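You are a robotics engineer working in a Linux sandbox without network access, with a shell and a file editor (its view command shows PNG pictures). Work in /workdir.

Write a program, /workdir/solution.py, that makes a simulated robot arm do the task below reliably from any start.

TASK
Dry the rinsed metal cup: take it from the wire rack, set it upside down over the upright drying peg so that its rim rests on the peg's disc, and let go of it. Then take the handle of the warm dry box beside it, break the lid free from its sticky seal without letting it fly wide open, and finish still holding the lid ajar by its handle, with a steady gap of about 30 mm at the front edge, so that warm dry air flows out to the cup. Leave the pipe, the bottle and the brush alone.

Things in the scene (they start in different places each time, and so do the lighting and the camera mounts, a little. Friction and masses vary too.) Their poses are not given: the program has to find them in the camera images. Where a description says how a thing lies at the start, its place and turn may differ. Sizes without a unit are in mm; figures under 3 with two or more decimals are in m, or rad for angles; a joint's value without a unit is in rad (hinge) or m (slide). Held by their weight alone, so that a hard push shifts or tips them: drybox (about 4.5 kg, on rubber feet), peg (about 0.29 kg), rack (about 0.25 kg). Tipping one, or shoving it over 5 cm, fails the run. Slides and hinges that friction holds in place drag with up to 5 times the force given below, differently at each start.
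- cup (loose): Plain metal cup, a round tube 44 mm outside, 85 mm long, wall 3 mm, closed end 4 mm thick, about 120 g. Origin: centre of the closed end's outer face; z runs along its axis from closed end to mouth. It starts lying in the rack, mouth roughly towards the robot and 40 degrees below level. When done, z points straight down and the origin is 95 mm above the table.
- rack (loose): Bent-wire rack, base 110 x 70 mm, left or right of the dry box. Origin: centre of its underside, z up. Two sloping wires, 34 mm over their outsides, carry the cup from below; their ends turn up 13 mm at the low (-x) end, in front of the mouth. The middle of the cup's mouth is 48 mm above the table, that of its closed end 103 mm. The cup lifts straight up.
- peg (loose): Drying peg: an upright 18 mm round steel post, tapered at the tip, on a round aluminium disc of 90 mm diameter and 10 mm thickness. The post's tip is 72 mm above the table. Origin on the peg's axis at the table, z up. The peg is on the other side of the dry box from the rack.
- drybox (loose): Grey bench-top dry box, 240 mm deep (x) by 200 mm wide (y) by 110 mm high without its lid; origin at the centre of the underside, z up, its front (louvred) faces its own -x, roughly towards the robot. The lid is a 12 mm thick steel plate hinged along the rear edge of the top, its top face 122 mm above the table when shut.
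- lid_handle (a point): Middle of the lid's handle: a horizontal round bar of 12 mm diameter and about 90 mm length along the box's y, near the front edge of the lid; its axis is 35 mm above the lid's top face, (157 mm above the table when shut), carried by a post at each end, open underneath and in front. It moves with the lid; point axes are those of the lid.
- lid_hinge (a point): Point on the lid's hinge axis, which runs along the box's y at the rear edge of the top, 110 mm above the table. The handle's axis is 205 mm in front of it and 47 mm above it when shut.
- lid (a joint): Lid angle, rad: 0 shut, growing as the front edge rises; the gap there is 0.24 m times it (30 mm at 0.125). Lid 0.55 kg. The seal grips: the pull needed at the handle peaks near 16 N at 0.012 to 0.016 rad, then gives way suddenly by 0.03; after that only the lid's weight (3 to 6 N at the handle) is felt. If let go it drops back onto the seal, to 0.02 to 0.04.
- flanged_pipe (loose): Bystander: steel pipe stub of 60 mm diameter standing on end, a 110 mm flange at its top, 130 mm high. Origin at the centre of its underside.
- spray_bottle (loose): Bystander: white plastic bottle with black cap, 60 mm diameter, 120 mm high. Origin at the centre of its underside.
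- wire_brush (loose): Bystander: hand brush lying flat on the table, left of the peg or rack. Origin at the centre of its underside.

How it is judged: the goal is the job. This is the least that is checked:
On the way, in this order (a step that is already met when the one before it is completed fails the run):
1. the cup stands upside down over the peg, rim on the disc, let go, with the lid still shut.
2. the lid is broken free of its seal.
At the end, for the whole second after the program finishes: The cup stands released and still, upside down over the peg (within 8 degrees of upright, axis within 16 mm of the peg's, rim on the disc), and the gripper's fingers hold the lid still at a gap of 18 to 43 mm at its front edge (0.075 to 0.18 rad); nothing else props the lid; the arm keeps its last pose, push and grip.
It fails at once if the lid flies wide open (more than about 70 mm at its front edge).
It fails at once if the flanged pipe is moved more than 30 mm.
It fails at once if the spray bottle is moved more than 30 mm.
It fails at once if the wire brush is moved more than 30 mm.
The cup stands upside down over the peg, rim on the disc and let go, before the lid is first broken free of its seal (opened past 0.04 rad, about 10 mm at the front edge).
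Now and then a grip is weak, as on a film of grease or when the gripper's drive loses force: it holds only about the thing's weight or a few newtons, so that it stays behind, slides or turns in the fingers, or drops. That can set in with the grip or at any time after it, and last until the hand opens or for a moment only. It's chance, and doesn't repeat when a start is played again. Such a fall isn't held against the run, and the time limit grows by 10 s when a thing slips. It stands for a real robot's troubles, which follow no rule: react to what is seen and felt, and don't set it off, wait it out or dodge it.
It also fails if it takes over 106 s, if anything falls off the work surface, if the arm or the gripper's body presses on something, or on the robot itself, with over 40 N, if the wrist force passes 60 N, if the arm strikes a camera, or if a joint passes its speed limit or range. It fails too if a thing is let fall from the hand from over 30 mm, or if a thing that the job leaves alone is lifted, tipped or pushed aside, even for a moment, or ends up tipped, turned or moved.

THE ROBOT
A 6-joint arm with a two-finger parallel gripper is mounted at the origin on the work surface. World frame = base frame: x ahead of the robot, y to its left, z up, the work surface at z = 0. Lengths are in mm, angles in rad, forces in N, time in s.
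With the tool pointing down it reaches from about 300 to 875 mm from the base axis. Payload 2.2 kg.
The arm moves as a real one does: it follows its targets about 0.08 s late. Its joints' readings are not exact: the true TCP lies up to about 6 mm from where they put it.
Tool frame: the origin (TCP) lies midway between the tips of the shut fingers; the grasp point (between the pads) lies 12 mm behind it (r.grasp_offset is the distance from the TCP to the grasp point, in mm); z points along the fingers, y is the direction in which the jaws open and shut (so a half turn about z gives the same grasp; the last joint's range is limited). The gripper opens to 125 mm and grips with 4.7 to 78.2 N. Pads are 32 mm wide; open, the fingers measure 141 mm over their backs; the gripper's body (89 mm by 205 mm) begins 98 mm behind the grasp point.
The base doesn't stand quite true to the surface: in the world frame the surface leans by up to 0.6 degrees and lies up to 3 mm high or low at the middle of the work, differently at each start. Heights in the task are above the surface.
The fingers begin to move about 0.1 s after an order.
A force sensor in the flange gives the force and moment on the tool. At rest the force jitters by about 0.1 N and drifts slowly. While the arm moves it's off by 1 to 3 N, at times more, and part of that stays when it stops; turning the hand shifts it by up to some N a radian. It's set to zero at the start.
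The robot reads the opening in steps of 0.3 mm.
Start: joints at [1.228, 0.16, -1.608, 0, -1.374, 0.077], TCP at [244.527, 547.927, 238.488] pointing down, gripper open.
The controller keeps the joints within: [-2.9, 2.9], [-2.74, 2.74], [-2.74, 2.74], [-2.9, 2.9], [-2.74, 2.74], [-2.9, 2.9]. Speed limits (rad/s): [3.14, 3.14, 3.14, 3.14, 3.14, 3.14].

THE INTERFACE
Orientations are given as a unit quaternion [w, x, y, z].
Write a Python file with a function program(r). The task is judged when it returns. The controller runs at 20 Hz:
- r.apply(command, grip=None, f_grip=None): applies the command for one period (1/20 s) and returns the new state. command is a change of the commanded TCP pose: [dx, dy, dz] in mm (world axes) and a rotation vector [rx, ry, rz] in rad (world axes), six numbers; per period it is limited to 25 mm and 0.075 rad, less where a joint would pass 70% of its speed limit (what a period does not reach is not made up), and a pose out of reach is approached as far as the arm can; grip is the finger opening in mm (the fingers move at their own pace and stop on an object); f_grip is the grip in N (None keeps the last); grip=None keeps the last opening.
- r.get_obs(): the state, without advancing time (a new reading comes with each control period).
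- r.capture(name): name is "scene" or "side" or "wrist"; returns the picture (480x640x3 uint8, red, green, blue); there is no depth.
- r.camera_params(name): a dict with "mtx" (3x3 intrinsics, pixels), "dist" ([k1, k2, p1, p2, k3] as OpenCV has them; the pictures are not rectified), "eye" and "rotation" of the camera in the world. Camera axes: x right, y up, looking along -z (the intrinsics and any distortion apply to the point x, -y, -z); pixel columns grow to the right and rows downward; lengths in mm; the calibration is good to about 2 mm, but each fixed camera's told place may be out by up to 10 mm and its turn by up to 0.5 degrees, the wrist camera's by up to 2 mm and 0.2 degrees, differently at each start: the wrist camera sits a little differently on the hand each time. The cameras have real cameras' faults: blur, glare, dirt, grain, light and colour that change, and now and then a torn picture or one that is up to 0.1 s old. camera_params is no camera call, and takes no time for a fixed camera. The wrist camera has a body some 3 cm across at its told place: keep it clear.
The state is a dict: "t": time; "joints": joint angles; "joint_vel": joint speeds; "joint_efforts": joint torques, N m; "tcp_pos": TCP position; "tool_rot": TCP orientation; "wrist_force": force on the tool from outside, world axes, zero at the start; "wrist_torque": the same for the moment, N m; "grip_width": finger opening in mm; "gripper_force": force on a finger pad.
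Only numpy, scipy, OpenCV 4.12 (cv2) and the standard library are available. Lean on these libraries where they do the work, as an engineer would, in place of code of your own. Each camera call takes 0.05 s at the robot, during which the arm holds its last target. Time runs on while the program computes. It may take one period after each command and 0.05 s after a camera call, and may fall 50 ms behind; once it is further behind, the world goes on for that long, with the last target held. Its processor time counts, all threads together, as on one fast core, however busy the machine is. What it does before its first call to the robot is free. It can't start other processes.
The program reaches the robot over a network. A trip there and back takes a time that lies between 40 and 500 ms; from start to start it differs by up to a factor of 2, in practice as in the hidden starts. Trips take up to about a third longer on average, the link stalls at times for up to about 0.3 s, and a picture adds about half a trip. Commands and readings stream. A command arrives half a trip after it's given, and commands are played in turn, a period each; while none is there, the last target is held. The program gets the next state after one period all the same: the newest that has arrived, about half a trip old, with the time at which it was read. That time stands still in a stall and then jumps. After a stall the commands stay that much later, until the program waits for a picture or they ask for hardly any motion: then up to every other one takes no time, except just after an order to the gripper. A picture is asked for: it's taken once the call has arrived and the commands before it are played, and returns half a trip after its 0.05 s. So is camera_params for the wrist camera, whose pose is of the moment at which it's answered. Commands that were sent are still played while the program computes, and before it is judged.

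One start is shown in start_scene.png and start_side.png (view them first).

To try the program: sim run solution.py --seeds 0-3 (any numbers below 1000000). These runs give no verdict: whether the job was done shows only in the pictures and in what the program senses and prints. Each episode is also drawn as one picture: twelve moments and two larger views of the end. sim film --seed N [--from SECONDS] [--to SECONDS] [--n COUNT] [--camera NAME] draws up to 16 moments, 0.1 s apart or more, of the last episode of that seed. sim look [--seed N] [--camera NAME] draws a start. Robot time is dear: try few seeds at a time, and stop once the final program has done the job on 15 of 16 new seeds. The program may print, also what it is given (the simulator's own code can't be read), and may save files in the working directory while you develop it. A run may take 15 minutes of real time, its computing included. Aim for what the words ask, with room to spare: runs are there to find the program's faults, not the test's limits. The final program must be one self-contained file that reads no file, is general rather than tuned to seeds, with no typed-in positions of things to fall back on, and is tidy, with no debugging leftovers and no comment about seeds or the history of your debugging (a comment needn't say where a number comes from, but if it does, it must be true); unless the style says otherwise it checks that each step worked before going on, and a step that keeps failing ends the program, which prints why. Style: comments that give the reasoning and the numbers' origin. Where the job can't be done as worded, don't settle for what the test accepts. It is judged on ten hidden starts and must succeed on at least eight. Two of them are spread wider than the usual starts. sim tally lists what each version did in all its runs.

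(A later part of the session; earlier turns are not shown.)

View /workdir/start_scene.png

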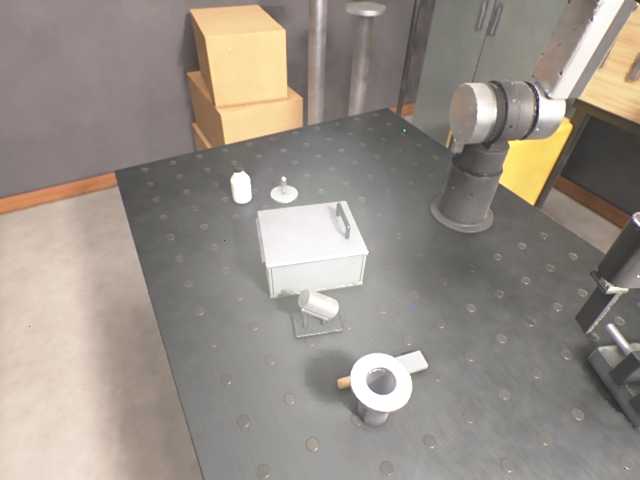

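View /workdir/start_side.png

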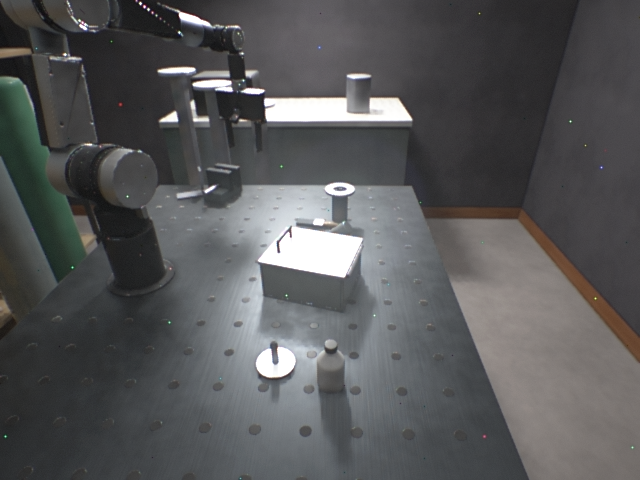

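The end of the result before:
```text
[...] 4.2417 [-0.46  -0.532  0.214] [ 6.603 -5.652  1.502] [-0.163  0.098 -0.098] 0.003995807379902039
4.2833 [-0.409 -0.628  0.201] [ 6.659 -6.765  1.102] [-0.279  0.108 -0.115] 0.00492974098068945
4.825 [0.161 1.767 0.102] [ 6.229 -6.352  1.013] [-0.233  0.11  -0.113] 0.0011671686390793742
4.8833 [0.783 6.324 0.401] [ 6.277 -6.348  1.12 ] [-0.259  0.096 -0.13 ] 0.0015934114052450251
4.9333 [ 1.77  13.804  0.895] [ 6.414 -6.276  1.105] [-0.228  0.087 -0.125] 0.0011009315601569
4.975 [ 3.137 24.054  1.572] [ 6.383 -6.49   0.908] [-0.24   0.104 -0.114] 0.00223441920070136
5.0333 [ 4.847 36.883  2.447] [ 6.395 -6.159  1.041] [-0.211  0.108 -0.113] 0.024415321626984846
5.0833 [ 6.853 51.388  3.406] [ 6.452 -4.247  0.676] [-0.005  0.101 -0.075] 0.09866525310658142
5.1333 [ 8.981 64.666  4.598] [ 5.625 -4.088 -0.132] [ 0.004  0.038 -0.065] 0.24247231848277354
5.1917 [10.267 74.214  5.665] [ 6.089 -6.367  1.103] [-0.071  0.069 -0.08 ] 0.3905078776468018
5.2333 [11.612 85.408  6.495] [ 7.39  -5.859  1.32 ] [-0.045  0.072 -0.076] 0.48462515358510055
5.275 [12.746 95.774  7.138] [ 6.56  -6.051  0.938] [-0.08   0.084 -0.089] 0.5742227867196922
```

```bash
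cd /workdir; cat > vis.py <<'E'
import cv2
import numpy as np
from scipy.optimize import least_squares
from scipy.spatial.transform import Rotation as Rot

cv2.setNumThreads(1)
X, Y, Z = np.eye(3)

# Sizes from the task description.
CUP_R, CUP_LEN = 22.0, 85.0
RACK_SLOPE = np.radians(40)
RACK_CUP_Z = (48 + 103) / 2             # middle of the cup in the rack
DISC_R, DISC_TOP, POST_R, POST_TOP = 45.0, 10.0, 9.0, 72.0
BOX_HALF, LID_TOP = np.array([120.0, 100.0]), 122.0
HINGE = np.array([120.0, 0, 110])       # in the box's frame
HANDLE = np.array([-205.0, 0, 47])      # from the hinge, in the lid's frame
BAR_R, BAR_LEN = 6.0, 90.0


def unit(v):
    return v / (np.linalg.norm(v, axis=-1, keepdims=True) + 1e-12)


def heading(yaw):
    return np.array([np.cos(yaw), np.sin(yaw), 0.0])


def azimuth(v):
    return np.arctan2(v[1], v[0])


def turn(axis, angle):
    return cv2.Rodrigues(axis * float(angle))[0]


# ---------------------------------------------------------------- pictures

DIRECTIONS = 12                         # edge directions told apart in the search


class View:
    """One undistorted picture with its projection and its edges."""

    def __init__(self, image, lens, eye, rotation, hidden=()):
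        """`hidden` lists convex bodies (corner points) that block the view."""
        self.eye = eye
        self.matrix = lens["mtx"] @ np.diag([1.0, -1, -1]) @ rotation.T
        self.grey = cv2.undistort(cv2.cvtColor(image, cv2.COLOR_RGB2GRAY), lens["mtx"], lens["dist"])
        smooth = cv2.GaussianBlur(self.grey.astype(np.float32), (0, 0), 1.0)
        self.gradient = np.dstack([cv2.Sobel(smooth, cv2.CV_32F, dx, 1 - dx, scale=1 / 8) for dx in (1, 0)])
        self.clear = np.zeros(self.grey.shape, np.uint8)
        self.clear[10:-10, 14:-14] = 1  # undistorting leaves a black rim
        for corners in hidden:
            cv2.fillConvexPoly(self.clear, cv2.convexHull(self.project(corners).astype(np.int32)), 0)
        self.gradient *= self.clear[..., None]
        self.size = cv2.magnitude(*cv2.split(self.gradient))
        # Most pixels are plain, so the median gradient measures the grain.
        self.grain = 0.5 + 2 * float(np.median(self.size[self.clear > 0][::7]))
        self._maps = None

    def project(self, points):
        h = (points - self.eye) @ self.matrix.T
        return h[..., :2] / np.maximum(h[..., 2:], 1.0)

    def trace(self, outline):
        """Pixels, unit normals and visibility of an outline."""
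        points, tangents, facing = outline
        pixels = self.project(points)
        along = unit(self.project(points + tangents) - pixels)
        col, row = np.clip(pixels, 0, np.array(self.grey.shape[::-1]) - 1).astype(int).T
        return pixels, along[:, ::-1] * [1, -1], facing & (self.clear[row, col] > 0)

    def edge_maps(self):
        """Per direction, how much nearer an edge each pixel is than its surroundings.

        Edge strength saturates, so a faint complete outline beats a glaring part of
        one; taking off the local mean cancels the table's brushed texture.
        """
        if self._maps is None:
            strength = self.size / (self.size + self.grain)
            maps = []
            for angle in np.arange(DIRECTIONS) * np.pi / DIRECTIONS:
                cosine = cv2.transform(self.gradient, heading(angle)[None, :2]) / (self.size + 1e-6)
                near = cv2.dilate(strength * cv2.pow(cosine, 8), np.ones((3, 3), np.uint8))
                maps.append((cv2.blur(near, (3, 3)) - cv2.blur(near, (31, 31))) * self.clear)
            self._maps = np.array(maps)
        return self._maps

    def profiles(self, pixels, normals, offsets):
        """Strength of edges parallel to the outline at `offsets` along its normals."""
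        at = (pixels[:, None] + offsets[:, None] * normals[:, None]).astype(np.float32)
        g = cv2.remap(self.gradient, at, None, cv2.INTER_LINEAR)
        across = np.abs(np.sum(g * normals[:, None], -1))
        return across * (across / (np.linalg.norm(g, axis=-1) + 1e-6)) ** 6 / self.grain


# ---------------------------------------------------------------- outlines
# An outline is (points, tangents, whether each faces the eye); a model is a
# function (pose, eye) -> outline, and every pose starts with x, y, z.

def join(*outlines):
    return tuple(np.concatenate(part) for part in zip(*outlines))


def line(a, b, n):
    points = a + np.outer((np.arange(n) + 0.5) / n, b - a)
    return points, np.tile(unit(b - a), (n, 1)), np.ones(n, bool)


def rectangle(centre, u, v, n):
    corners = [centre + u + v, centre - u + v, centre - u - v, centre + u - v]
    return join(*(line(corners[i - 1], corners[i], n) for i in range(4)))


def ring(centre, radius, n, u=X, v=Y, half_span=np.pi):
    angle = ((np.arange(n) + 0.5) * 2 / n - 1)[:, None] * half_span
    c, s = np.cos(angle), np.sin(angle)
    return centre + radius * (c * u + s * v), c * v - s * u, np.ones(n, bool)


def tube(centre, axis, length, radius, eye, n, ends=True):
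    """A cylinder's two flanks, its near end, and the visible arc of its far end."""
    height = (eye - centre) @ axis
    radial = eye - centre - height * axis
    u = unit(radial)
    v = np.cross(axis, u)
    graze = np.arccos(min(1.0, radius / (np.linalg.norm(radial) + 1e-9)))
    half = np.copysign(length / 2, height) * axis
    flanks = [centre + radius * (np.cos(graze) * u + side * np.sin(graze) * v) for side in (1, -1)]
    parts = [line(f - half, f + half, n) for f in flanks]
    if ends:
        parts.append(ring(centre - half, radius, n, u, v, graze))
    points, tangents, facing = join(*parts)
    body = points, tangents, facing & (graze > 0.5)     # seen end-on, only the near end shows
    return join(body, ring(centre + half, radius, 2 * n, u, v)) if ends else body


def behind(outline, eye, centre, axis, length, radius):
    """The outline without what a cylinder (taken as a row of balls) hides."""
    points, tangents, facing = outline
    balls = centre - eye + np.outer(np.linspace(-0.45, 0.45, 7) * length, axis)
    miss = np.sum(balls ** 2, 1) - (unit(points - eye) @ balls.T) ** 2
    return points, tangents, facing & (miss.min(1) > (radius + 2) ** 2)


def cup_model(pose, eye):
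    """Pose: the cup's middle and its axis from closed end to mouth."""
    return tube(pose[:3], unit(pose[3:]), CUP_LEN, CUP_R, eye, 12)


def racked_cup_model(pose, eye):
    u = unit(pose[3:] * [-1, -1, 0])
    base = rectangle(pose[:3] + RO[0] * u - (RACK_CUP_Z - RO[1]) * Z, 55 * u, 35 * np.cross(Z, u), 9)
    return join(cup_model(pose, eye), behind(base, eye, pose[:3], unit(pose[3:]), CUP_LEN, CUP_R))
RO=[0,5]

def peg_model(pose, eye):
    post = pose + 35 * Z, Z, 50, POST_R
    return join(behind(ring(pose + DISC_TOP * Z, DISC_R, 48), eye, *post), tube(*post, eye, 3, ends=False))


def pipe_model(pose, eye):
    return join(ring(pose + 130 * Z, 55, 32), ring(pose + 130 * Z, 27, 12))


def bottle_model(pose, eye):
    return join(ring(pose + 120 * Z, 14, 16), tube(pose + 42 * Z, Z, 84, 30, eye, 8))


def lid_frame(pose):
    """Hinge point and axes of the lid. Pose: the box's origin, its yaw, the lid's angle."""
    box = turn(Z, pose[3])
    return pose[:3] + box @ HINGE, box @ turn(Y, pose[4])


def handle_point(pose):
    hinge, axes = lid_frame(pose)
    return hinge + axes @ HANDLE


def lid_model(pose, eye):
    hinge, axes = lid_frame(pose)
    top = hinge + axes @ (LID_TOP * Z - HINGE)
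    return join(rectangle(top, BOX_HALF[0] * axes[:, 0], BOX_HALF[1] * axes[:, 1], 16),
                tube(handle_point(pose), axes[:, 1], BAR_LEN, BAR_R, eye, 12, ends=False))


# ---------------------------------------------------------------- model fitting

def search(views, model, poses, low, high, step=4, tile=30):
    """Slide each pose over the table between two corners; best candidates first.

    The outline hardly changes within a tile, so it is built once there and shifted.
    """
    span = (np.arange(tile) - tile / 2) * step
    shifts = np.array([(x, y, 0) for x in span for y in span])
    found = []
    for x in np.arange(low[0], high[0], tile * step) - span[0]:
        for y in np.arange(low[1], high[1], tile * step) - span[0]:
            for pose in poses:
                pose = np.r_[x, y, pose[2:]]
                score = np.zeros(len(shifts))
                for view in views:
                    outline = model(pose, view.eye)
                    _, normals, seen = view.trace(outline)
                    if not seen.any():
                        continue
                    facing = outline[2]
                    maps = view.edge_maps()
                    layer = np.round(azimuth(normals[facing].T) * DIRECTIONS / np.pi).astype(np.int32) % DIRECTIONS
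                    h = (np.float32(view.matrix @ (outline[0][facing] - view.eye).T)[:, :, None]
                         + np.float32(view.matrix @ shifts.T)[:, None])
                    col = np.clip(h[0] / h[2] + 0.5, 0, maps.shape[2] - 1).astype(np.int32)
                    row = np.clip(h[1] / h[2] + 0.5, 0, maps.shape[1] - 1).astype(np.int32)
                    score += maps.take((layer[:, None] * maps.shape[1] + row) * maps.shape[2] + col).mean(0)
                pose[:3] += shifts[score.argmax()]
                found.append((score.max(), pose))
    return sorted(found, key=lambda f: -f[0])


def fit(views, model, start, spread, reach=(6, 4, 2.5)):
    """Pull the outline onto the nearest edges, within a shrinking reach (pixels).

    `spread` is how far each pose number may be expected to lie from `start`.
    """
    spread = np.array(spread, float)
    free = np.diag(spread)[spread > 0]
    x = np.zeros(len(free))
    for limit in reach:
        offsets = np.arange(-limit, limit + 0.1, 0.25)
        pose = start + x @ free
        rows, gaps, weights = [], [], []
        for view in views:
            pixels, normals, seen = view.trace(model(pose, view.eye))
            if not seen.any():
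                continue
            pixels, normals = pixels[seen], normals[seen]
            edges = view.profiles(pixels, normals, offsets)
            crest = (edges[:, 1:-1] >= edges[:, :-2]) & (edges[:, 1:-1] >= edges[:, 2:])
            merit = (edges / (1 + edges) * np.exp(-0.5 * (offsets / limit) ** 2))[:, 1:-1] * crest
            moved = [view.project(model(pose + 0.01 * d, view.eye)[0][seen]) - pixels for d in free]
            rows.append(np.sum(np.array(moved) * normals, -1).T / 0.01)
            gaps.append(offsets[1 + merit.argmax(1)])
            weights.append(merit.max(1))
        if not rows:
            break
        weight = np.concatenate(weights)
        a = np.vstack(rows) * weight[:, None]
        b = np.concatenate(gaps) * weight + a @ x
        a, b = np.vstack([a, np.eye(len(x))]), np.r_[b, np.zeros(len(x))]
        x = least_squares(lambda v: a @ v - b, x, lambda v: a.copy(), loss="cauchy", f_scale=limit / 4, max_nfev=15).x
    return start + x @ free


def support(views, model, pose):
    """Share of the visible outline that lies on an edge (0 if little of it is in view)."""
    hits = []
    for view in views:
        pixels, normals, seen = view.trace(model(pose, view.eye))
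        if seen.any():
            edges = view.profiles(pixels[seen], normals[seen], np.arange(-1.5, 1.6, 0.5)).max(1)
            hits.extend(edges ** 2 / (1 + edges ** 2))
    return np.sum(hits) / max(len(hits), 20)
E
cat > t1.py <<'E'
import pickle,time,sys
from vis import *
import vis
np.set_printoptions(precision=2,suppress=True,linewidth=200)
def Q(q): return Rot.from_quat(q,scalar_first=True).as_matrix()
def hand(w):
    parts=[np.array([(x,y,z) for x in(-45,47) for y in(-150,150) for z in (-108,-150)])]
    for s in (1,-1):
        parts.append(np.array([(x*hw,s*(w/2+y),z) for x in(-1,1) for hw,z,t in((19,3,10),(22,-110,30)) for y in(-3,t)]))
    return parts
def load(s):
    v,l=pickle.load(open(f'd/s{s}.pkl','rb'))
    return [View(im,p,p['eye'],Q(p['rotation']),[h@Q(o['tool_rot']).T+o['tcp_pos'] for h in hand(125)]) for n,im,p,o,_ in v[2:]]
def draw(v,items):
    im=cv2.cvtColor(v.grey,cv2.COLOR_GRAY2BGR); im[v.clear==0,0]=150
    for m,p in items:
        px,n,seen=v.trace(m(p,v.eye))
        for q in px[seen]: cv2.circle(im,tuple(np.round(q).astype(int)),1,(0,0,255),-1)
    return im
if __name__=='__main__':
  rows=[];out={}
  for s in range(12):
    V=load(s);items=[];print(s)
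    for name,m,poses,lo,hi,sp in [
      ('lid',lid_model,[np.array([0,0,0,a,0]) for a in np.arange(-.9,.91,.06)],(440,-240),(800,240),[10,10,3,.1,0]),
      ('peg',peg_model,[np.zeros(3)],(300,-600),(900,600),[10,10,3]),
      ('pipe',pipe_model,[np.zeros(3)],(300,-600),(1000,600),[10,10,3]),
      ('bot',bottle_model,[np.zeros(3)],(300,-600),(1000,600),[10,10,3]),
      ('cup',racked_cup_model,[np.r_[0,0,RACK_CUP_Z,-heading(a)*np.cos(RACK_SLOPE)-Z*np.sin(RACK_SLOPE)] for a in np.arange(-1.05,1.06,.15)],(340,-600),(820,600),[10,10,3,.1,.1,.02])]:
        t=time.process_time();f=search(V,m,poses,lo,hi);t1=time.process_time()
        p=fit(V,m,f[0][1],sp); sec=next(x for x in f if np.linalg.norm(x[1][:2]-f[0][1][:2])>40)
        print('  ',name,p,'score %.2f second %.2f sup %.2f/%.2f t %.2f %.2f'%(f[0][0],sec[0],support(V,m,p),support(V,m,fit(V,m,sec[1],sp)),t1-t,time.process_time()-t1),sec[1][:2])
        items.append((m,p)); out[s,name]=p
    def m2(p,e):
        vis.RO[:]=p[6:]; return racked_cup_model(p[:6],e)
    print('   RO',fit(V,m2,np.r_[p,0,5],[10,10,3,.1,.1,.02,10,3],(6,6,4,3,2.5))); vis.RO[:]=[0,5]
    rows.append(np.hstack([draw(v,items)[:390] for v in V]))
  for g in range(3): cv2.imwrite(f'm{g}.png',np.vstack(rows[4*g:4*g+4]))
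E
OMP_NUM_THREADS=1 python3 t1.py
```

View /workdir/m0.png

```text
0
   lid [ 559.42 -104.45    3.85   -0.44    0.  ] score 0.40 second 0.22 sup 0.93/0.46 t 0.68 0.03 [ 600. -124.]
   peg [ 581.43 -341.98   -0.49] score 0.26 second 0.23 sup 0.52/0.44 t 0.04 0.02 [640. 260.]
   pipe [691.54 379.07   1.73] score 0.55 second 0.17 sup 1.00/0.42 t 0.03 0.01 [ 548. -296.]
   bot [ 574.06 -330.29   -1.04] score 0.88 second 0.30 sup 0.93/0.54 t 0.05 0.02 [708. 388.]
   cup [550.61 308.99  78.3   -0.72   0.44  -0.64] score 0.58 second 0.23 sup 0.87/0.42 t 0.92 0.04 [ 588. -324.]
   RO [551.83 308.59  78.3   -0.69   0.42  -0.64  -2.17   5.82]
1
   lid [600.95  23.57  -3.35  -0.15   0.  ] score 0.40 second 0.25 sup 0.99/0.31 t 0.65 0.03 [680.   8.]
   peg [ 597.04 -199.8    -0.54] score 0.93 second 0.22 sup 0.98/0.30 t 0.05 0.02 [720. -80.]
   pipe [690.2  372.01  -5.81] score 0.54 second 0.17 sup 0.99/0.33 t 0.03 0.01 [ 640. -372.]
   bot [ 645.73 -410.     -9.79] score 0.73 second 0.32 sup 0.91/0.56 t 0.05 0.02 [704. 376.]
   cup [557.79 367.98  73.67  -0.74   0.17  -0.64] score 0.46 second 0.20 sup 0.78/0.31 t 0.90 0.04 [700.   8.]
   RO [557.9  368.03  73.33  -0.74   0.17  -0.64  -0.99   6.3 ]
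2
   lid [546.08 -93.39  -0.57  -0.61   0.  ] score 0.37 second 0.22 sup 0.99/0.47 t 0.64 0.03 [ 584. -120.]
   peg [ 535.96 -379.36   -0.37] score 0.68 second 0.32 sup 0.98/0.52 t 0.04 0.02 [ 680. -368.]
   pipe [603.2  400.65  -6.51] score 0.52 second 0.16 sup 1.00/0.24 t 0.03 0.01 [ 632. -328.]
   bot [ 671.22 -359.64  -11.28] score 0.78 second 0.27 sup 0.85/0.51 t 0.05 0.02 [596. 356.]
   cup [596.35 257.94  74.32  -0.77   0.29  -0.64] score 0.55 second 0.23 sup 0.83/0.51 t 0.86 0.03 [620. 400.]
   RO [596.87 257.8   74.23  -0.75   0.29  -0.64  -1.81  11.32]
3
   lid [575.61  14.63  -0.58   0.24   0.  ] score 0.40 second 0.19 sup 0.99/0.27 t 0.65 0.03 [680.  40.]
   peg [ 569.91 -380.38   -0.72] score 0.95 second 0.31 sup 0.99/0.53 t 0.04 0.02 [ 640. -296.]
   pipe [617.66 445.57  -9.76] score 0.52 second 0.19 sup 1.00/0.30 t 0.03 0.01 [652. -12.]
   bot [ 632.62 -289.12  -11.18] score 0.91 second 0.26 sup 0.92/0.63 t 0.05 0.02 [624. 456.]
   cup [536.78 218.73  74.62  -0.82  -0.08  -0.64] score 0.46 second 0.26 sup 0.87/0.34 t 0.87 0.04 [692. -44.]
   RO [536.38 218.68  73.96  -0.84  -0.08  -0.64   0.19  10.06]
4
   lid [591.7  -80.31   0.76  -0.57   0.  ] score 0.47 second 0.23 sup 0.99/0.29 t 0.64 0.03 [ 672. -132.]
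   peg [ 528.59 -273.82    3.04] score 0.37 second 0.25 sup 0.99/0.53 t 0.04 0.02 [ 732. -288.]
   pipe [688.88 312.73  -2.43] score 0.94 second 0.22 sup 0.99/0.34 t 0.03 0.01 [ 668. -268.]
   bot [ 712.35 -285.48   -7.31] score 0.78 second 0.30 sup 0.86/0.49 t 0.05 0.02 [732. 324.]
   cup [557.92 195.96  72.51  -0.86  -0.04  -0.64] score 0.56 second 0.29 sup 0.89/0.44 t 0.89 0.04 [716. 340.]
   RO [558.08 196.1   72.31  -0.86  -0.03  -0.64  -1.87  13.34]
5
   lid [569.69  -6.04  -1.98  -0.55   0.  ] score 0.34 second 0.20 sup 0.95/0.36 t 0.67 0.03 [ 780. -124.]
   peg [ 585.76 -283.47    7.5 ] score 0.25 second 0.24 sup 0.47/0.51 t 0.04 0.02 [576. 420.]
   pipe [647.17 392.3   -5.11] score 0.51 second 0.17 sup 0.99/0.26 t 0.03 0.01 [ 572. -280.]
   bot [ 578.69 -275.13  -13.46] score 0.78 second 0.28 sup 0.93/0.55 t 0.05 0.02 [660. 404.]
   cup [ 592.86 -288.01   78.51   -0.44    0.67   -0.64] score 0.21 second 0.20 sup 0.37/0.29 t 0.84 0.04 [712. -68.]
   RO [ 592.02 -287.95   79.12   -0.47    0.68   -0.64    6.3     4.95]
6
   lid [ 497.67 -115.38    4.13   -0.58    0.  ] score 0.26 second 0.17 sup 0.99/0.30 t 0.60 0.02 [ 708. -236.]
   peg [ 654.36 -345.34   -0.19] score 0.26 second 0.22 sup 0.49/0.33 t 0.04 0.01 [580. 244.]
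   pipe [727.24 277.7   -1.29] score 0.96 second 0.18 sup 0.99/0.26 t 0.02 0.01 [ 624. -332.]
   bot [ 642.85 -333.66   -5.88] score 0.75 second 0.28 sup 0.86/0.46 t 0.04 0.02 [748. 276.]
   cup [ 491.7  -404.33   76.6    -0.84   -0.02   -0.64] score 0.22 second 0.21 sup 0.69/0.39 t 0.78 0.03 [576. 308.]
   RO [ 491.77 -404.36   77.25   -0.84   -0.02   -0.64   -0.35   10.4 ]
7
   lid [570.03 -14.21   2.99  -0.5    0.  ] score 0.39 second 0.18 sup 1.00/0.33 t 0.59 0.03 [ 784. -128.]
   peg [ 518.92 -301.68    2.56] score 0.44 second 0.34 sup 1.00/0.54 t 0.04 0.01 [ 644. -352.]
   pipe [642.08 461.18  -3.54] score 0.55 second 0.19 sup 1.00/0.33 t 0.03 0.01 [608. -92.]
   bot [ 636.99 -340.42   -8.92] score 0.95 second 0.27 sup 0.90/0.69 t 0.04 0.01 [652. 476.]
   cup [522.26 380.02  76.76  -0.65  -0.02  -0.64] score 0.24 second 0.21 sup 0.72/0.46 t 0.80 0.03 [ 616. -336.]
   RO [522.5  381.34  77.18  -0.64   0.04  -0.64   0.55  10.49]
8
   lid [562.51 -20.27   0.04   0.     0.  ] score 0.39 second 0.21 sup 0.99/0.54 t 0.61 0.02 [560.  20.]
   peg [619.67 252.85   0.25] score 1.05 second 0.37 sup 0.97/0.56 t 0.04 0.02 [ 680. -320.]
   pipe [687.53 352.55  -1.66] score 0.77 second 0.21 sup 1.00/0.29 t 0.03 0.01 [ 632. -288.]
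   bot [ 670.53 -312.35   -8.13] score 0.88 second 0.27 sup 0.89/0.51 t 0.05 0.02 [728. 372.]
   cup [ 495.27 -226.68   76.8    -0.73   -0.12   -0.64] score 0.28 second 0.24 sup 0.90/0.32 t 0.80 0.04 [ 664. -108.]
   RO [ 494.29 -226.35   77.17   -0.89   -0.13   -0.64    1.25   11.98]
9
   lid [ 562.94 -101.78    0.03    0.2     0.  ] score 0.39 second 0.21 sup 0.99/0.36 t 0.60 0.02 [796. -40.]
   peg [ 670.47 -309.28   -5.72] score 0.22 second 0.20 sup 0.44/0.32 t 0.04 0.02 [676. 336.]
   pipe [641.47 420.36 -11.82] score 0.53 second 0.18 sup 0.99/0.32 t 0.02 0.01 [620. -36.]
   bot [ 655.04 -301.26   -8.52] score 0.79 second 0.30 sup 0.86/0.58 t 0.04 0.02 [652. 432.]
   cup [ 670.44 -315.24   77.89   -0.48    0.71   -0.64] score 0.19 second 0.19 sup 0.36/0.49 t 0.79 0.03 [636. 440.]
   RO [ 670.36 -314.4    78.69   -0.51    0.69   -0.64    6.28    5.28]
10
   lid [615.05 -40.57  -3.42  -0.15   0.  ] score 0.47 second 0.25 sup 1.00/0.30 t 0.59 0.03 [696. -52.]
   peg [ 529.71 -307.38    0.48] score 0.53 second 0.38 sup 0.99/0.55 t 0.04 0.02 [ 644. -316.]
   pipe [612.8  426.97  -7.61] score 0.54 second 0.17 sup 1.00/0.31 t 0.03 0.01 [ 596. -288.]
   bot [ 634.81 -307.33   -2.79] score 0.87 second 0.24 sup 0.91/0.59 t 0.05 0.02 [620. 440.]
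   cup [726.57  31.65  75.23  -0.81   0.23  -0.64] score 0.19 second 0.19 sup 0.34/0.40 t 0.76 0.04 [ 616. -292.]
   RO [725.93  31.58  75.77  -0.84   0.23  -0.64   0.01   4.31]
11
   lid [550.68  91.01   0.63   0.09   0.  ] score 0.37 second 0.21 sup 0.96/0.33 t 0.57 0.02 [632.  96.]
   peg [633.56 278.48  -7.2 ] score 0.68 second 0.32 sup 0.86/0.56 t 0.04 0.01 [ 576. -480.]
   pipe [666.47 420.6  -13.52] score 0.53 second 0.16 sup 1.00/0.40 t 0.02 0.01 [ 552. -308.]
   bot [ 562.64 -475.2    -1.36] score 0.53 second 0.32 sup 0.91/0.59 t 0.04 0.01 [676. 432.]
   cup [ 578.74 -356.65   77.27   -0.76   -0.01   -0.64] score 0.56 second 0.21 sup 0.85/0.29 t 0.78 0.04 [644.  -4.]
   RO [ 578.49 -356.64   76.85   -0.77   -0.01   -0.64    2.02    6.96]
```

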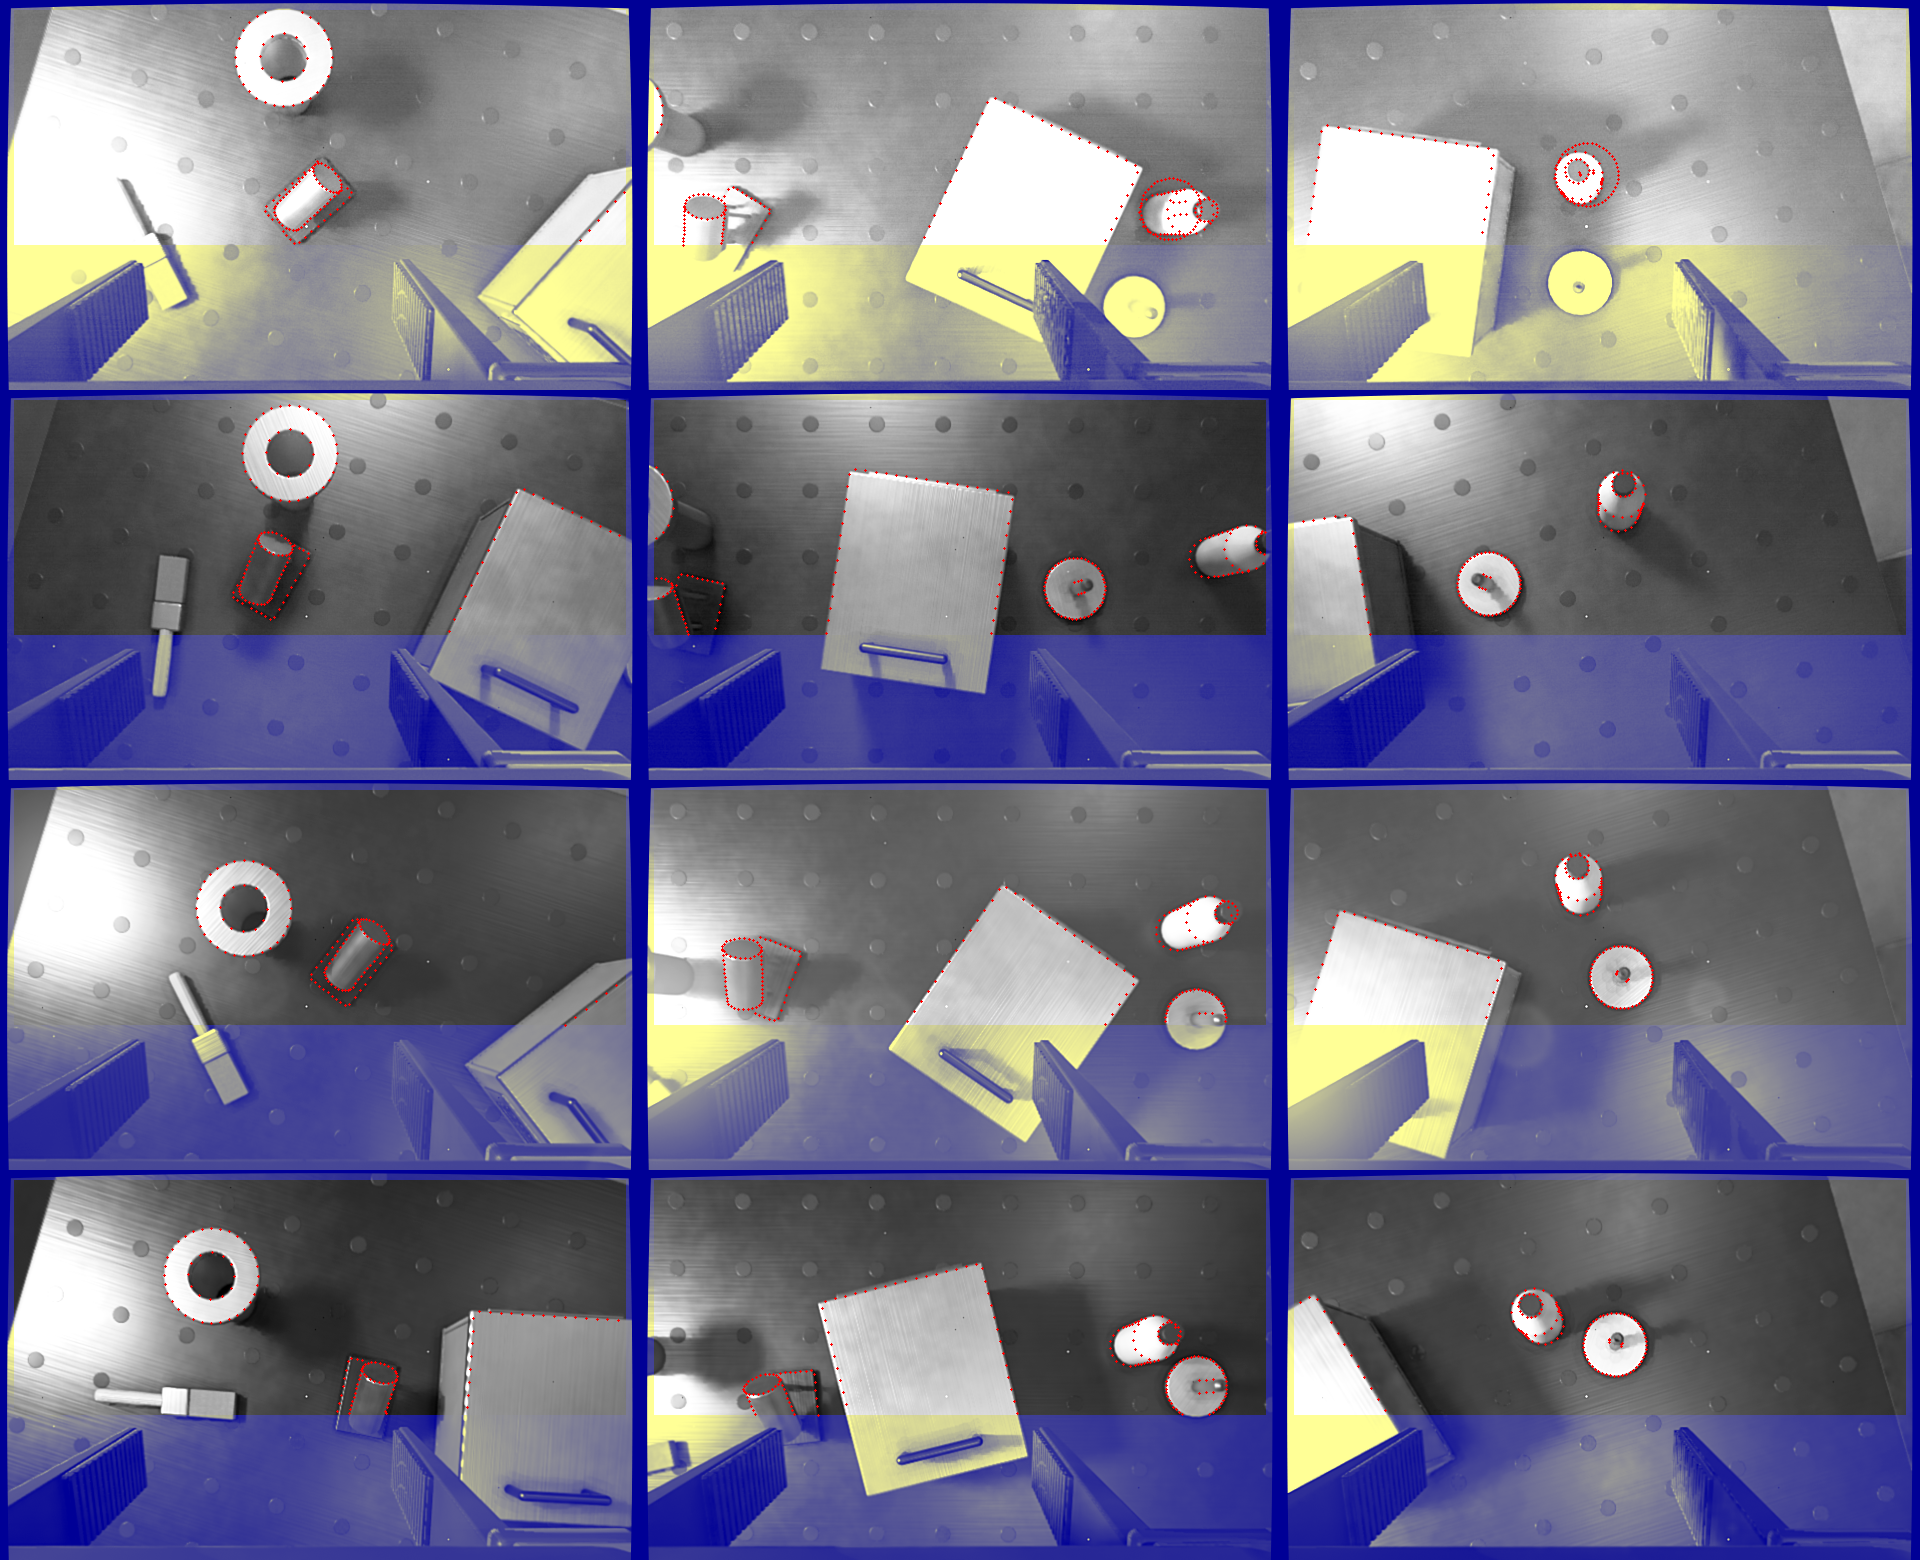

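```bash
cd /workdir; sed -i 's/for x in(-45,47) for y in(-150,150) for z in (-108,-150)/for x in(-45,21) for y in(-150,150) for z in (-110,)/; s/((19,3,10),(22,-110,30))/((19,3,8),(19,-110,14))/' t1.py
sed -i 's/^RO=\[0,5\]/RO=[0,7]/; s/ring(pose + 120 \* Z, 14, 16), tube(pose + 42 \* Z, Z, 84, 30, eye, 8)/ring(pose + 120 * Z, 13, 16), tube(pose + 36 * Z, Z, 72, 30, eye, 8)/' vis.py; sed -i 's/RO\[:\]=\[0,5\]/RO[:]=[0,7]/' t1.py; OMP_NUM_THREADS=1 python3 t1.py | cut -c1-125
```

View /workdir/m2.png

```text
0
   lid [ 559.4  -104.44    4.31   -0.44    0.  ] score 0.66 second 0.24 sup 0.88/0.32 t 0.63 0.03 [628.  84.]
   peg [ 436.9  -286.8     4.81] score 0.90 second 0.24 sup 0.93/0.53 t 0.05 0.02 [ 580. -340.]
   pipe [691.54 379.07   1.73] score 0.55 second 0.22 sup 1.00/0.42 t 0.03 0.01 [536. 280.]
   bot [ 574.23 -330.51    2.64] score 0.94 second 0.26 sup 0.94/0.58 t 0.06 0.02 [556. 244.]
   cup [551.43 308.73  78.95  -0.69   0.43  -0.64] score 0.64 second 0.25 sup 0.83/0.39 t 0.88 0.04 [460. -64.]
   RO [551.97 308.56  78.91  -0.68   0.42  -0.64  -1.75   9.79]
1
   lid [596.32  22.56   4.21  -0.15   0.  ] score 0.67 second 0.36 sup 0.99/0.52 t 0.60 0.03 [556.  28.]
   peg [ 597.02 -199.8    -0.58] score 0.95 second 0.22 sup 0.96/0.31 t 0.05 0.02 [720. -80.]
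   pipe [690.2  372.01  -5.77] score 0.54 second 0.18 sup 1.00/0.30 t 0.03 0.01 [528.  36.]
   bot [ 645.5  -409.95    2.51] score 0.70 second 0.35 sup 0.94/0.68 t 0.05 0.02 [ 580. -196.]
   cup [557.72 368.06  73.08  -0.75   0.17  -0.64] score 0.52 second 0.20 sup 0.80/0.29 t 0.84 0.04 [700.   4.]
   RO [557.75 368.1   73.1   -0.75   0.17  -0.64   0.59   6.72]
2
   lid [545.7  -93.34   0.58  -0.61   0.  ] score 0.67 second 0.30 sup 0.98/0.39 t 0.59 0.03 [ 600. -132.]
   peg [ 536.44 -379.63   -0.86] score 0.95 second 0.32 sup 0.98/0.52 t 0.05 0.01 [ 680. -368.]
   pipe [603.2  400.65  -6.51] score 0.52 second 0.17 sup 1.00/0.41 t 0.03 0.01 [ 492. -120.]
   bot [ 671.28 -359.49   -0.33] score 0.83 second 0.30 sup 0.88/0.57 t 0.05 0.01 [ 548. -364.]
   cup [596.4  257.95  74.31  -0.77   0.28  -0.64] score 0.54 second 0.25 sup 0.82/0.67 t 0.87 0.03 [412. 376.]
   RO [596.86 257.81  74.22  -0.75   0.29  -0.64  -1.82  11.48]
3
   lid [575.11  14.47  -0.29   0.24   0.  ] score 0.65 second 0.31 sup 0.98/0.63 t 0.58 0.03 [584. -28.]
   peg [ 570.03 -380.43   -0.8 ] score 0.97 second 0.31 sup 0.99/0.53 t 0.05 0.01 [ 640. -296.]
   pipe [617.66 445.57  -9.76] score 0.52 second 0.19 sup 1.00/0.30 t 0.03 0.01 [652. -12.]
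   bot [ 632.57 -288.97   -0.95] score 0.91 second 0.29 sup 0.92/0.34 t 0.05 0.02 [496. -92.]
   cup [536.86 218.62  74.54  -0.81  -0.08  -0.64] score 0.60 second 0.27 sup 0.88/0.34 t 0.85 0.04 [692. -44.]
   RO [537.19 218.55  73.38  -0.8   -0.08  -0.64  -0.86  11.18]
4
   lid [591.64 -80.27   2.26  -0.57   0.  ] score 0.70 second 0.30 sup 0.98/0.53 t 0.59 0.03 [556. -60.]
   peg [ 528.89 -273.99    2.76] score 0.89 second 0.25 sup 0.99/0.53 t 0.05 0.02 [ 732. -288.]
   pipe [688.88 312.73  -2.43] score 0.94 second 0.22 sup 0.99/0.34 t 0.03 0.01 [ 668. -268.]
   bot [ 712.67 -285.51    0.96] score 0.77 second 0.32 sup 0.83/0.53 t 0.05 0.01 [708. 316.]
   cup [557.95 196.1   72.92  -0.85  -0.03  -0.64] score 0.66 second 0.29 sup 0.89/0.45 t 0.87 0.03 [716. 340.]
   RO [558.4  196.23  72.61  -0.84  -0.03  -0.64  -1.44  13.42]
5
   lid [570.21  -3.83   2.83  -0.55   0.  ] score 0.63 second 0.37 sup 0.99/0.71 t 0.63 0.03 [548. -40.]
   peg [423.54 312.    -0.88] score 0.48 second 0.27 sup 0.97/0.44 t 0.05 0.01 [496. 372.]
   pipe [647.17 392.3   -5.11] score 0.51 second 0.18 sup 0.99/0.26 t 0.03 0.01 [ 572. -280.]
   bot [ 578.7  -275.12   -1.78] score 0.86 second 0.32 sup 0.92/0.61 t 0.05 0.01 [664. 404.]
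   cup [ 459.45 -179.36   71.53   -0.7     0.22   -0.64] score 0.57 second 0.21 sup 0.86/0.38 t 0.86 0.04 [ 596. -288.]
   RO [ 459.32 -179.42   71.13   -0.7     0.22   -0.64    1.04   11.74]
6
   lid [ 497.89 -114.95    3.67   -0.58    0.  ] score 0.50 second 0.29 sup 0.99/0.49 t 0.59 0.03 [ 536. -140.]
   peg [498.85 207.72   1.83] score 0.85 second 0.26 sup 0.98/0.50 t 0.05 0.01 [ 652. -344.]
   pipe [727.24 277.7   -1.29] score 0.96 second 0.18 sup 0.99/0.26 t 0.03 0.01 [ 624. -332.]
   bot [ 642.47 -333.69    4.21] score 0.80 second 0.29 sup 0.90/0.58 t 0.05 0.01 [480. 208.]
   cup [ 492.21 -404.26   79.98   -0.81   -0.02   -0.64] score 0.48 second 0.21 sup 0.78/0.43 t 0.85 0.03 [500. 192.]
   RO [ 492.54 -403.85   80.57   -0.8    -0.02   -0.64   -1.15    8.3 ]
7
   lid [569.69 -15.15   6.47  -0.5    0.  ] score 0.65 second 0.19 sup 0.99/0.21 t 0.59 0.03 [692. -80.]
   peg [ 519.54 -301.94    1.83] score 1.07 second 0.34 sup 1.00/0.54 t 0.05 0.01 [ 644. -352.]
   pipe [642.08 461.2   -3.62] score 0.56 second 0.20 sup 1.00/0.34 t 0.03 0.01 [532.  60.]
   bot [ 636.74 -340.03    2.09] score 0.93 second 0.33 sup 0.92/0.48 t 0.05 0.01 [504. 368.]
   cup [458.23 258.12  75.23  -0.65   0.44  -0.64] score 0.35 second 0.28 sup 0.92/0.61 t 0.82 0.03 [524. 380.]
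   RO [456.81 257.83  64.99  -0.68   0.46  -0.64   2.48   4.6 ]
8
   lid [561.9  -16.07   1.84  -0.     0.  ] score 0.67 second 0.23 sup 0.99/0.38 t 0.58 0.02 [ 568. -220.]
   peg [619.67 252.85   0.28] score 1.05 second 0.37 sup 0.97/0.56 t 0.05 0.01 [ 680. -320.]
   pipe [687.53 352.56  -1.67] score 0.77 second 0.21 sup 1.00/0.29 t 0.03 0.01 [ 632. -288.]
   bot [ 670.63 -312.24    2.22] score 0.87 second 0.31 sup 0.89/0.61 t 0.05 0.02 [600. 256.]
   cup [ 495.47 -226.07   76.84   -0.82   -0.11   -0.64] score 0.66 second 0.24 sup 0.91/0.32 t 0.83 0.04 [ 664. -108.]
   RO [ 495.45 -226.13   76.32   -0.82   -0.12   -0.64   -0.18   12.45]
9
   lid [ 562.53 -101.88    0.91    0.2     0.  ] score 0.65 second 0.21 sup 0.99/0.36 t 0.56 0.02 [796. -40.]
   peg [491.07 224.28  -1.5 ] score 0.83 second 0.22 sup 1.00/0.44 t 0.04 0.01 [ 668. -308.]
   pipe [641.48 420.36 -11.82] score 0.53 second 0.18 sup 0.99/0.28 t 0.03 0.01 [620. -36.]
   bot [ 655.14 -301.33    1.19] score 0.84 second 0.33 sup 0.88/0.68 t 0.05 0.01 [508. 216.]
   cup [ 392.45 -369.41   80.21   -0.81    0.23   -0.64] score 0.42 second 0.20 sup 0.77/0.52 t 0.83 0.03 [496. 208.]
   RO [ 392.46 -369.36   80.26   -0.82    0.23   -0.64   -0.04    7.54]
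10
   lid [614.32 -38.92   0.05  -0.15   0.  ] score 0.71 second 0.45 sup 0.99/0.62 t 0.60 0.03 [620.   0.]
   peg [ 529.93 -307.5     0.49] score 0.99 second 0.38 sup 0.99/0.55 t 0.04 0.01 [ 644. -316.]
   pipe [612.8  426.97  -7.6 ] score 0.54 second 0.18 sup 1.00/0.38 t 0.03 0.01 [ 544. -264.]
   bot [ 634.86 -307.12    0.32] score 0.93 second 0.25 sup 0.91/0.49 t 0.05 0.01 [ 516. -292.]
   cup [468.1  167.27  76.87  -0.75   0.37  -0.64] score 0.52 second 0.26 sup 0.89/0.66 t 0.85 0.03 [436. 384.]
   RO [468.74 166.94  76.39  -0.73   0.36  -0.64  -0.79  11.76]
11
   lid [550.12  90.9    0.62   0.09   0.  ] score 0.58 second 0.24 sup 0.97/0.52 t 0.59 0.02 [544. 144.]
   peg [633.56 278.48  -7.2 ] score 0.67 second 0.30 sup 0.86/0.56 t 0.05 0.01 [ 576. -480.]
   pipe [666.47 420.6  -13.52] score 0.53 second 0.16 sup 1.00/0.36 t 0.03 0.01 [ 552. -308.]
   bot [ 563.3  -477.26   -0.35] score 0.53 second 0.30 sup 0.92/0.59 t 0.05 0.01 [676. 432.]
   cup [ 578.6  -356.67   76.86   -0.77   -0.01   -0.64] score 0.60 second 0.21 sup 0.85/0.25 t 0.85 0.04 [612.  -4.]
   RO [ 578.49 -356.6    76.85   -0.77   -0.01   -0.64    2.72    7.17]
```

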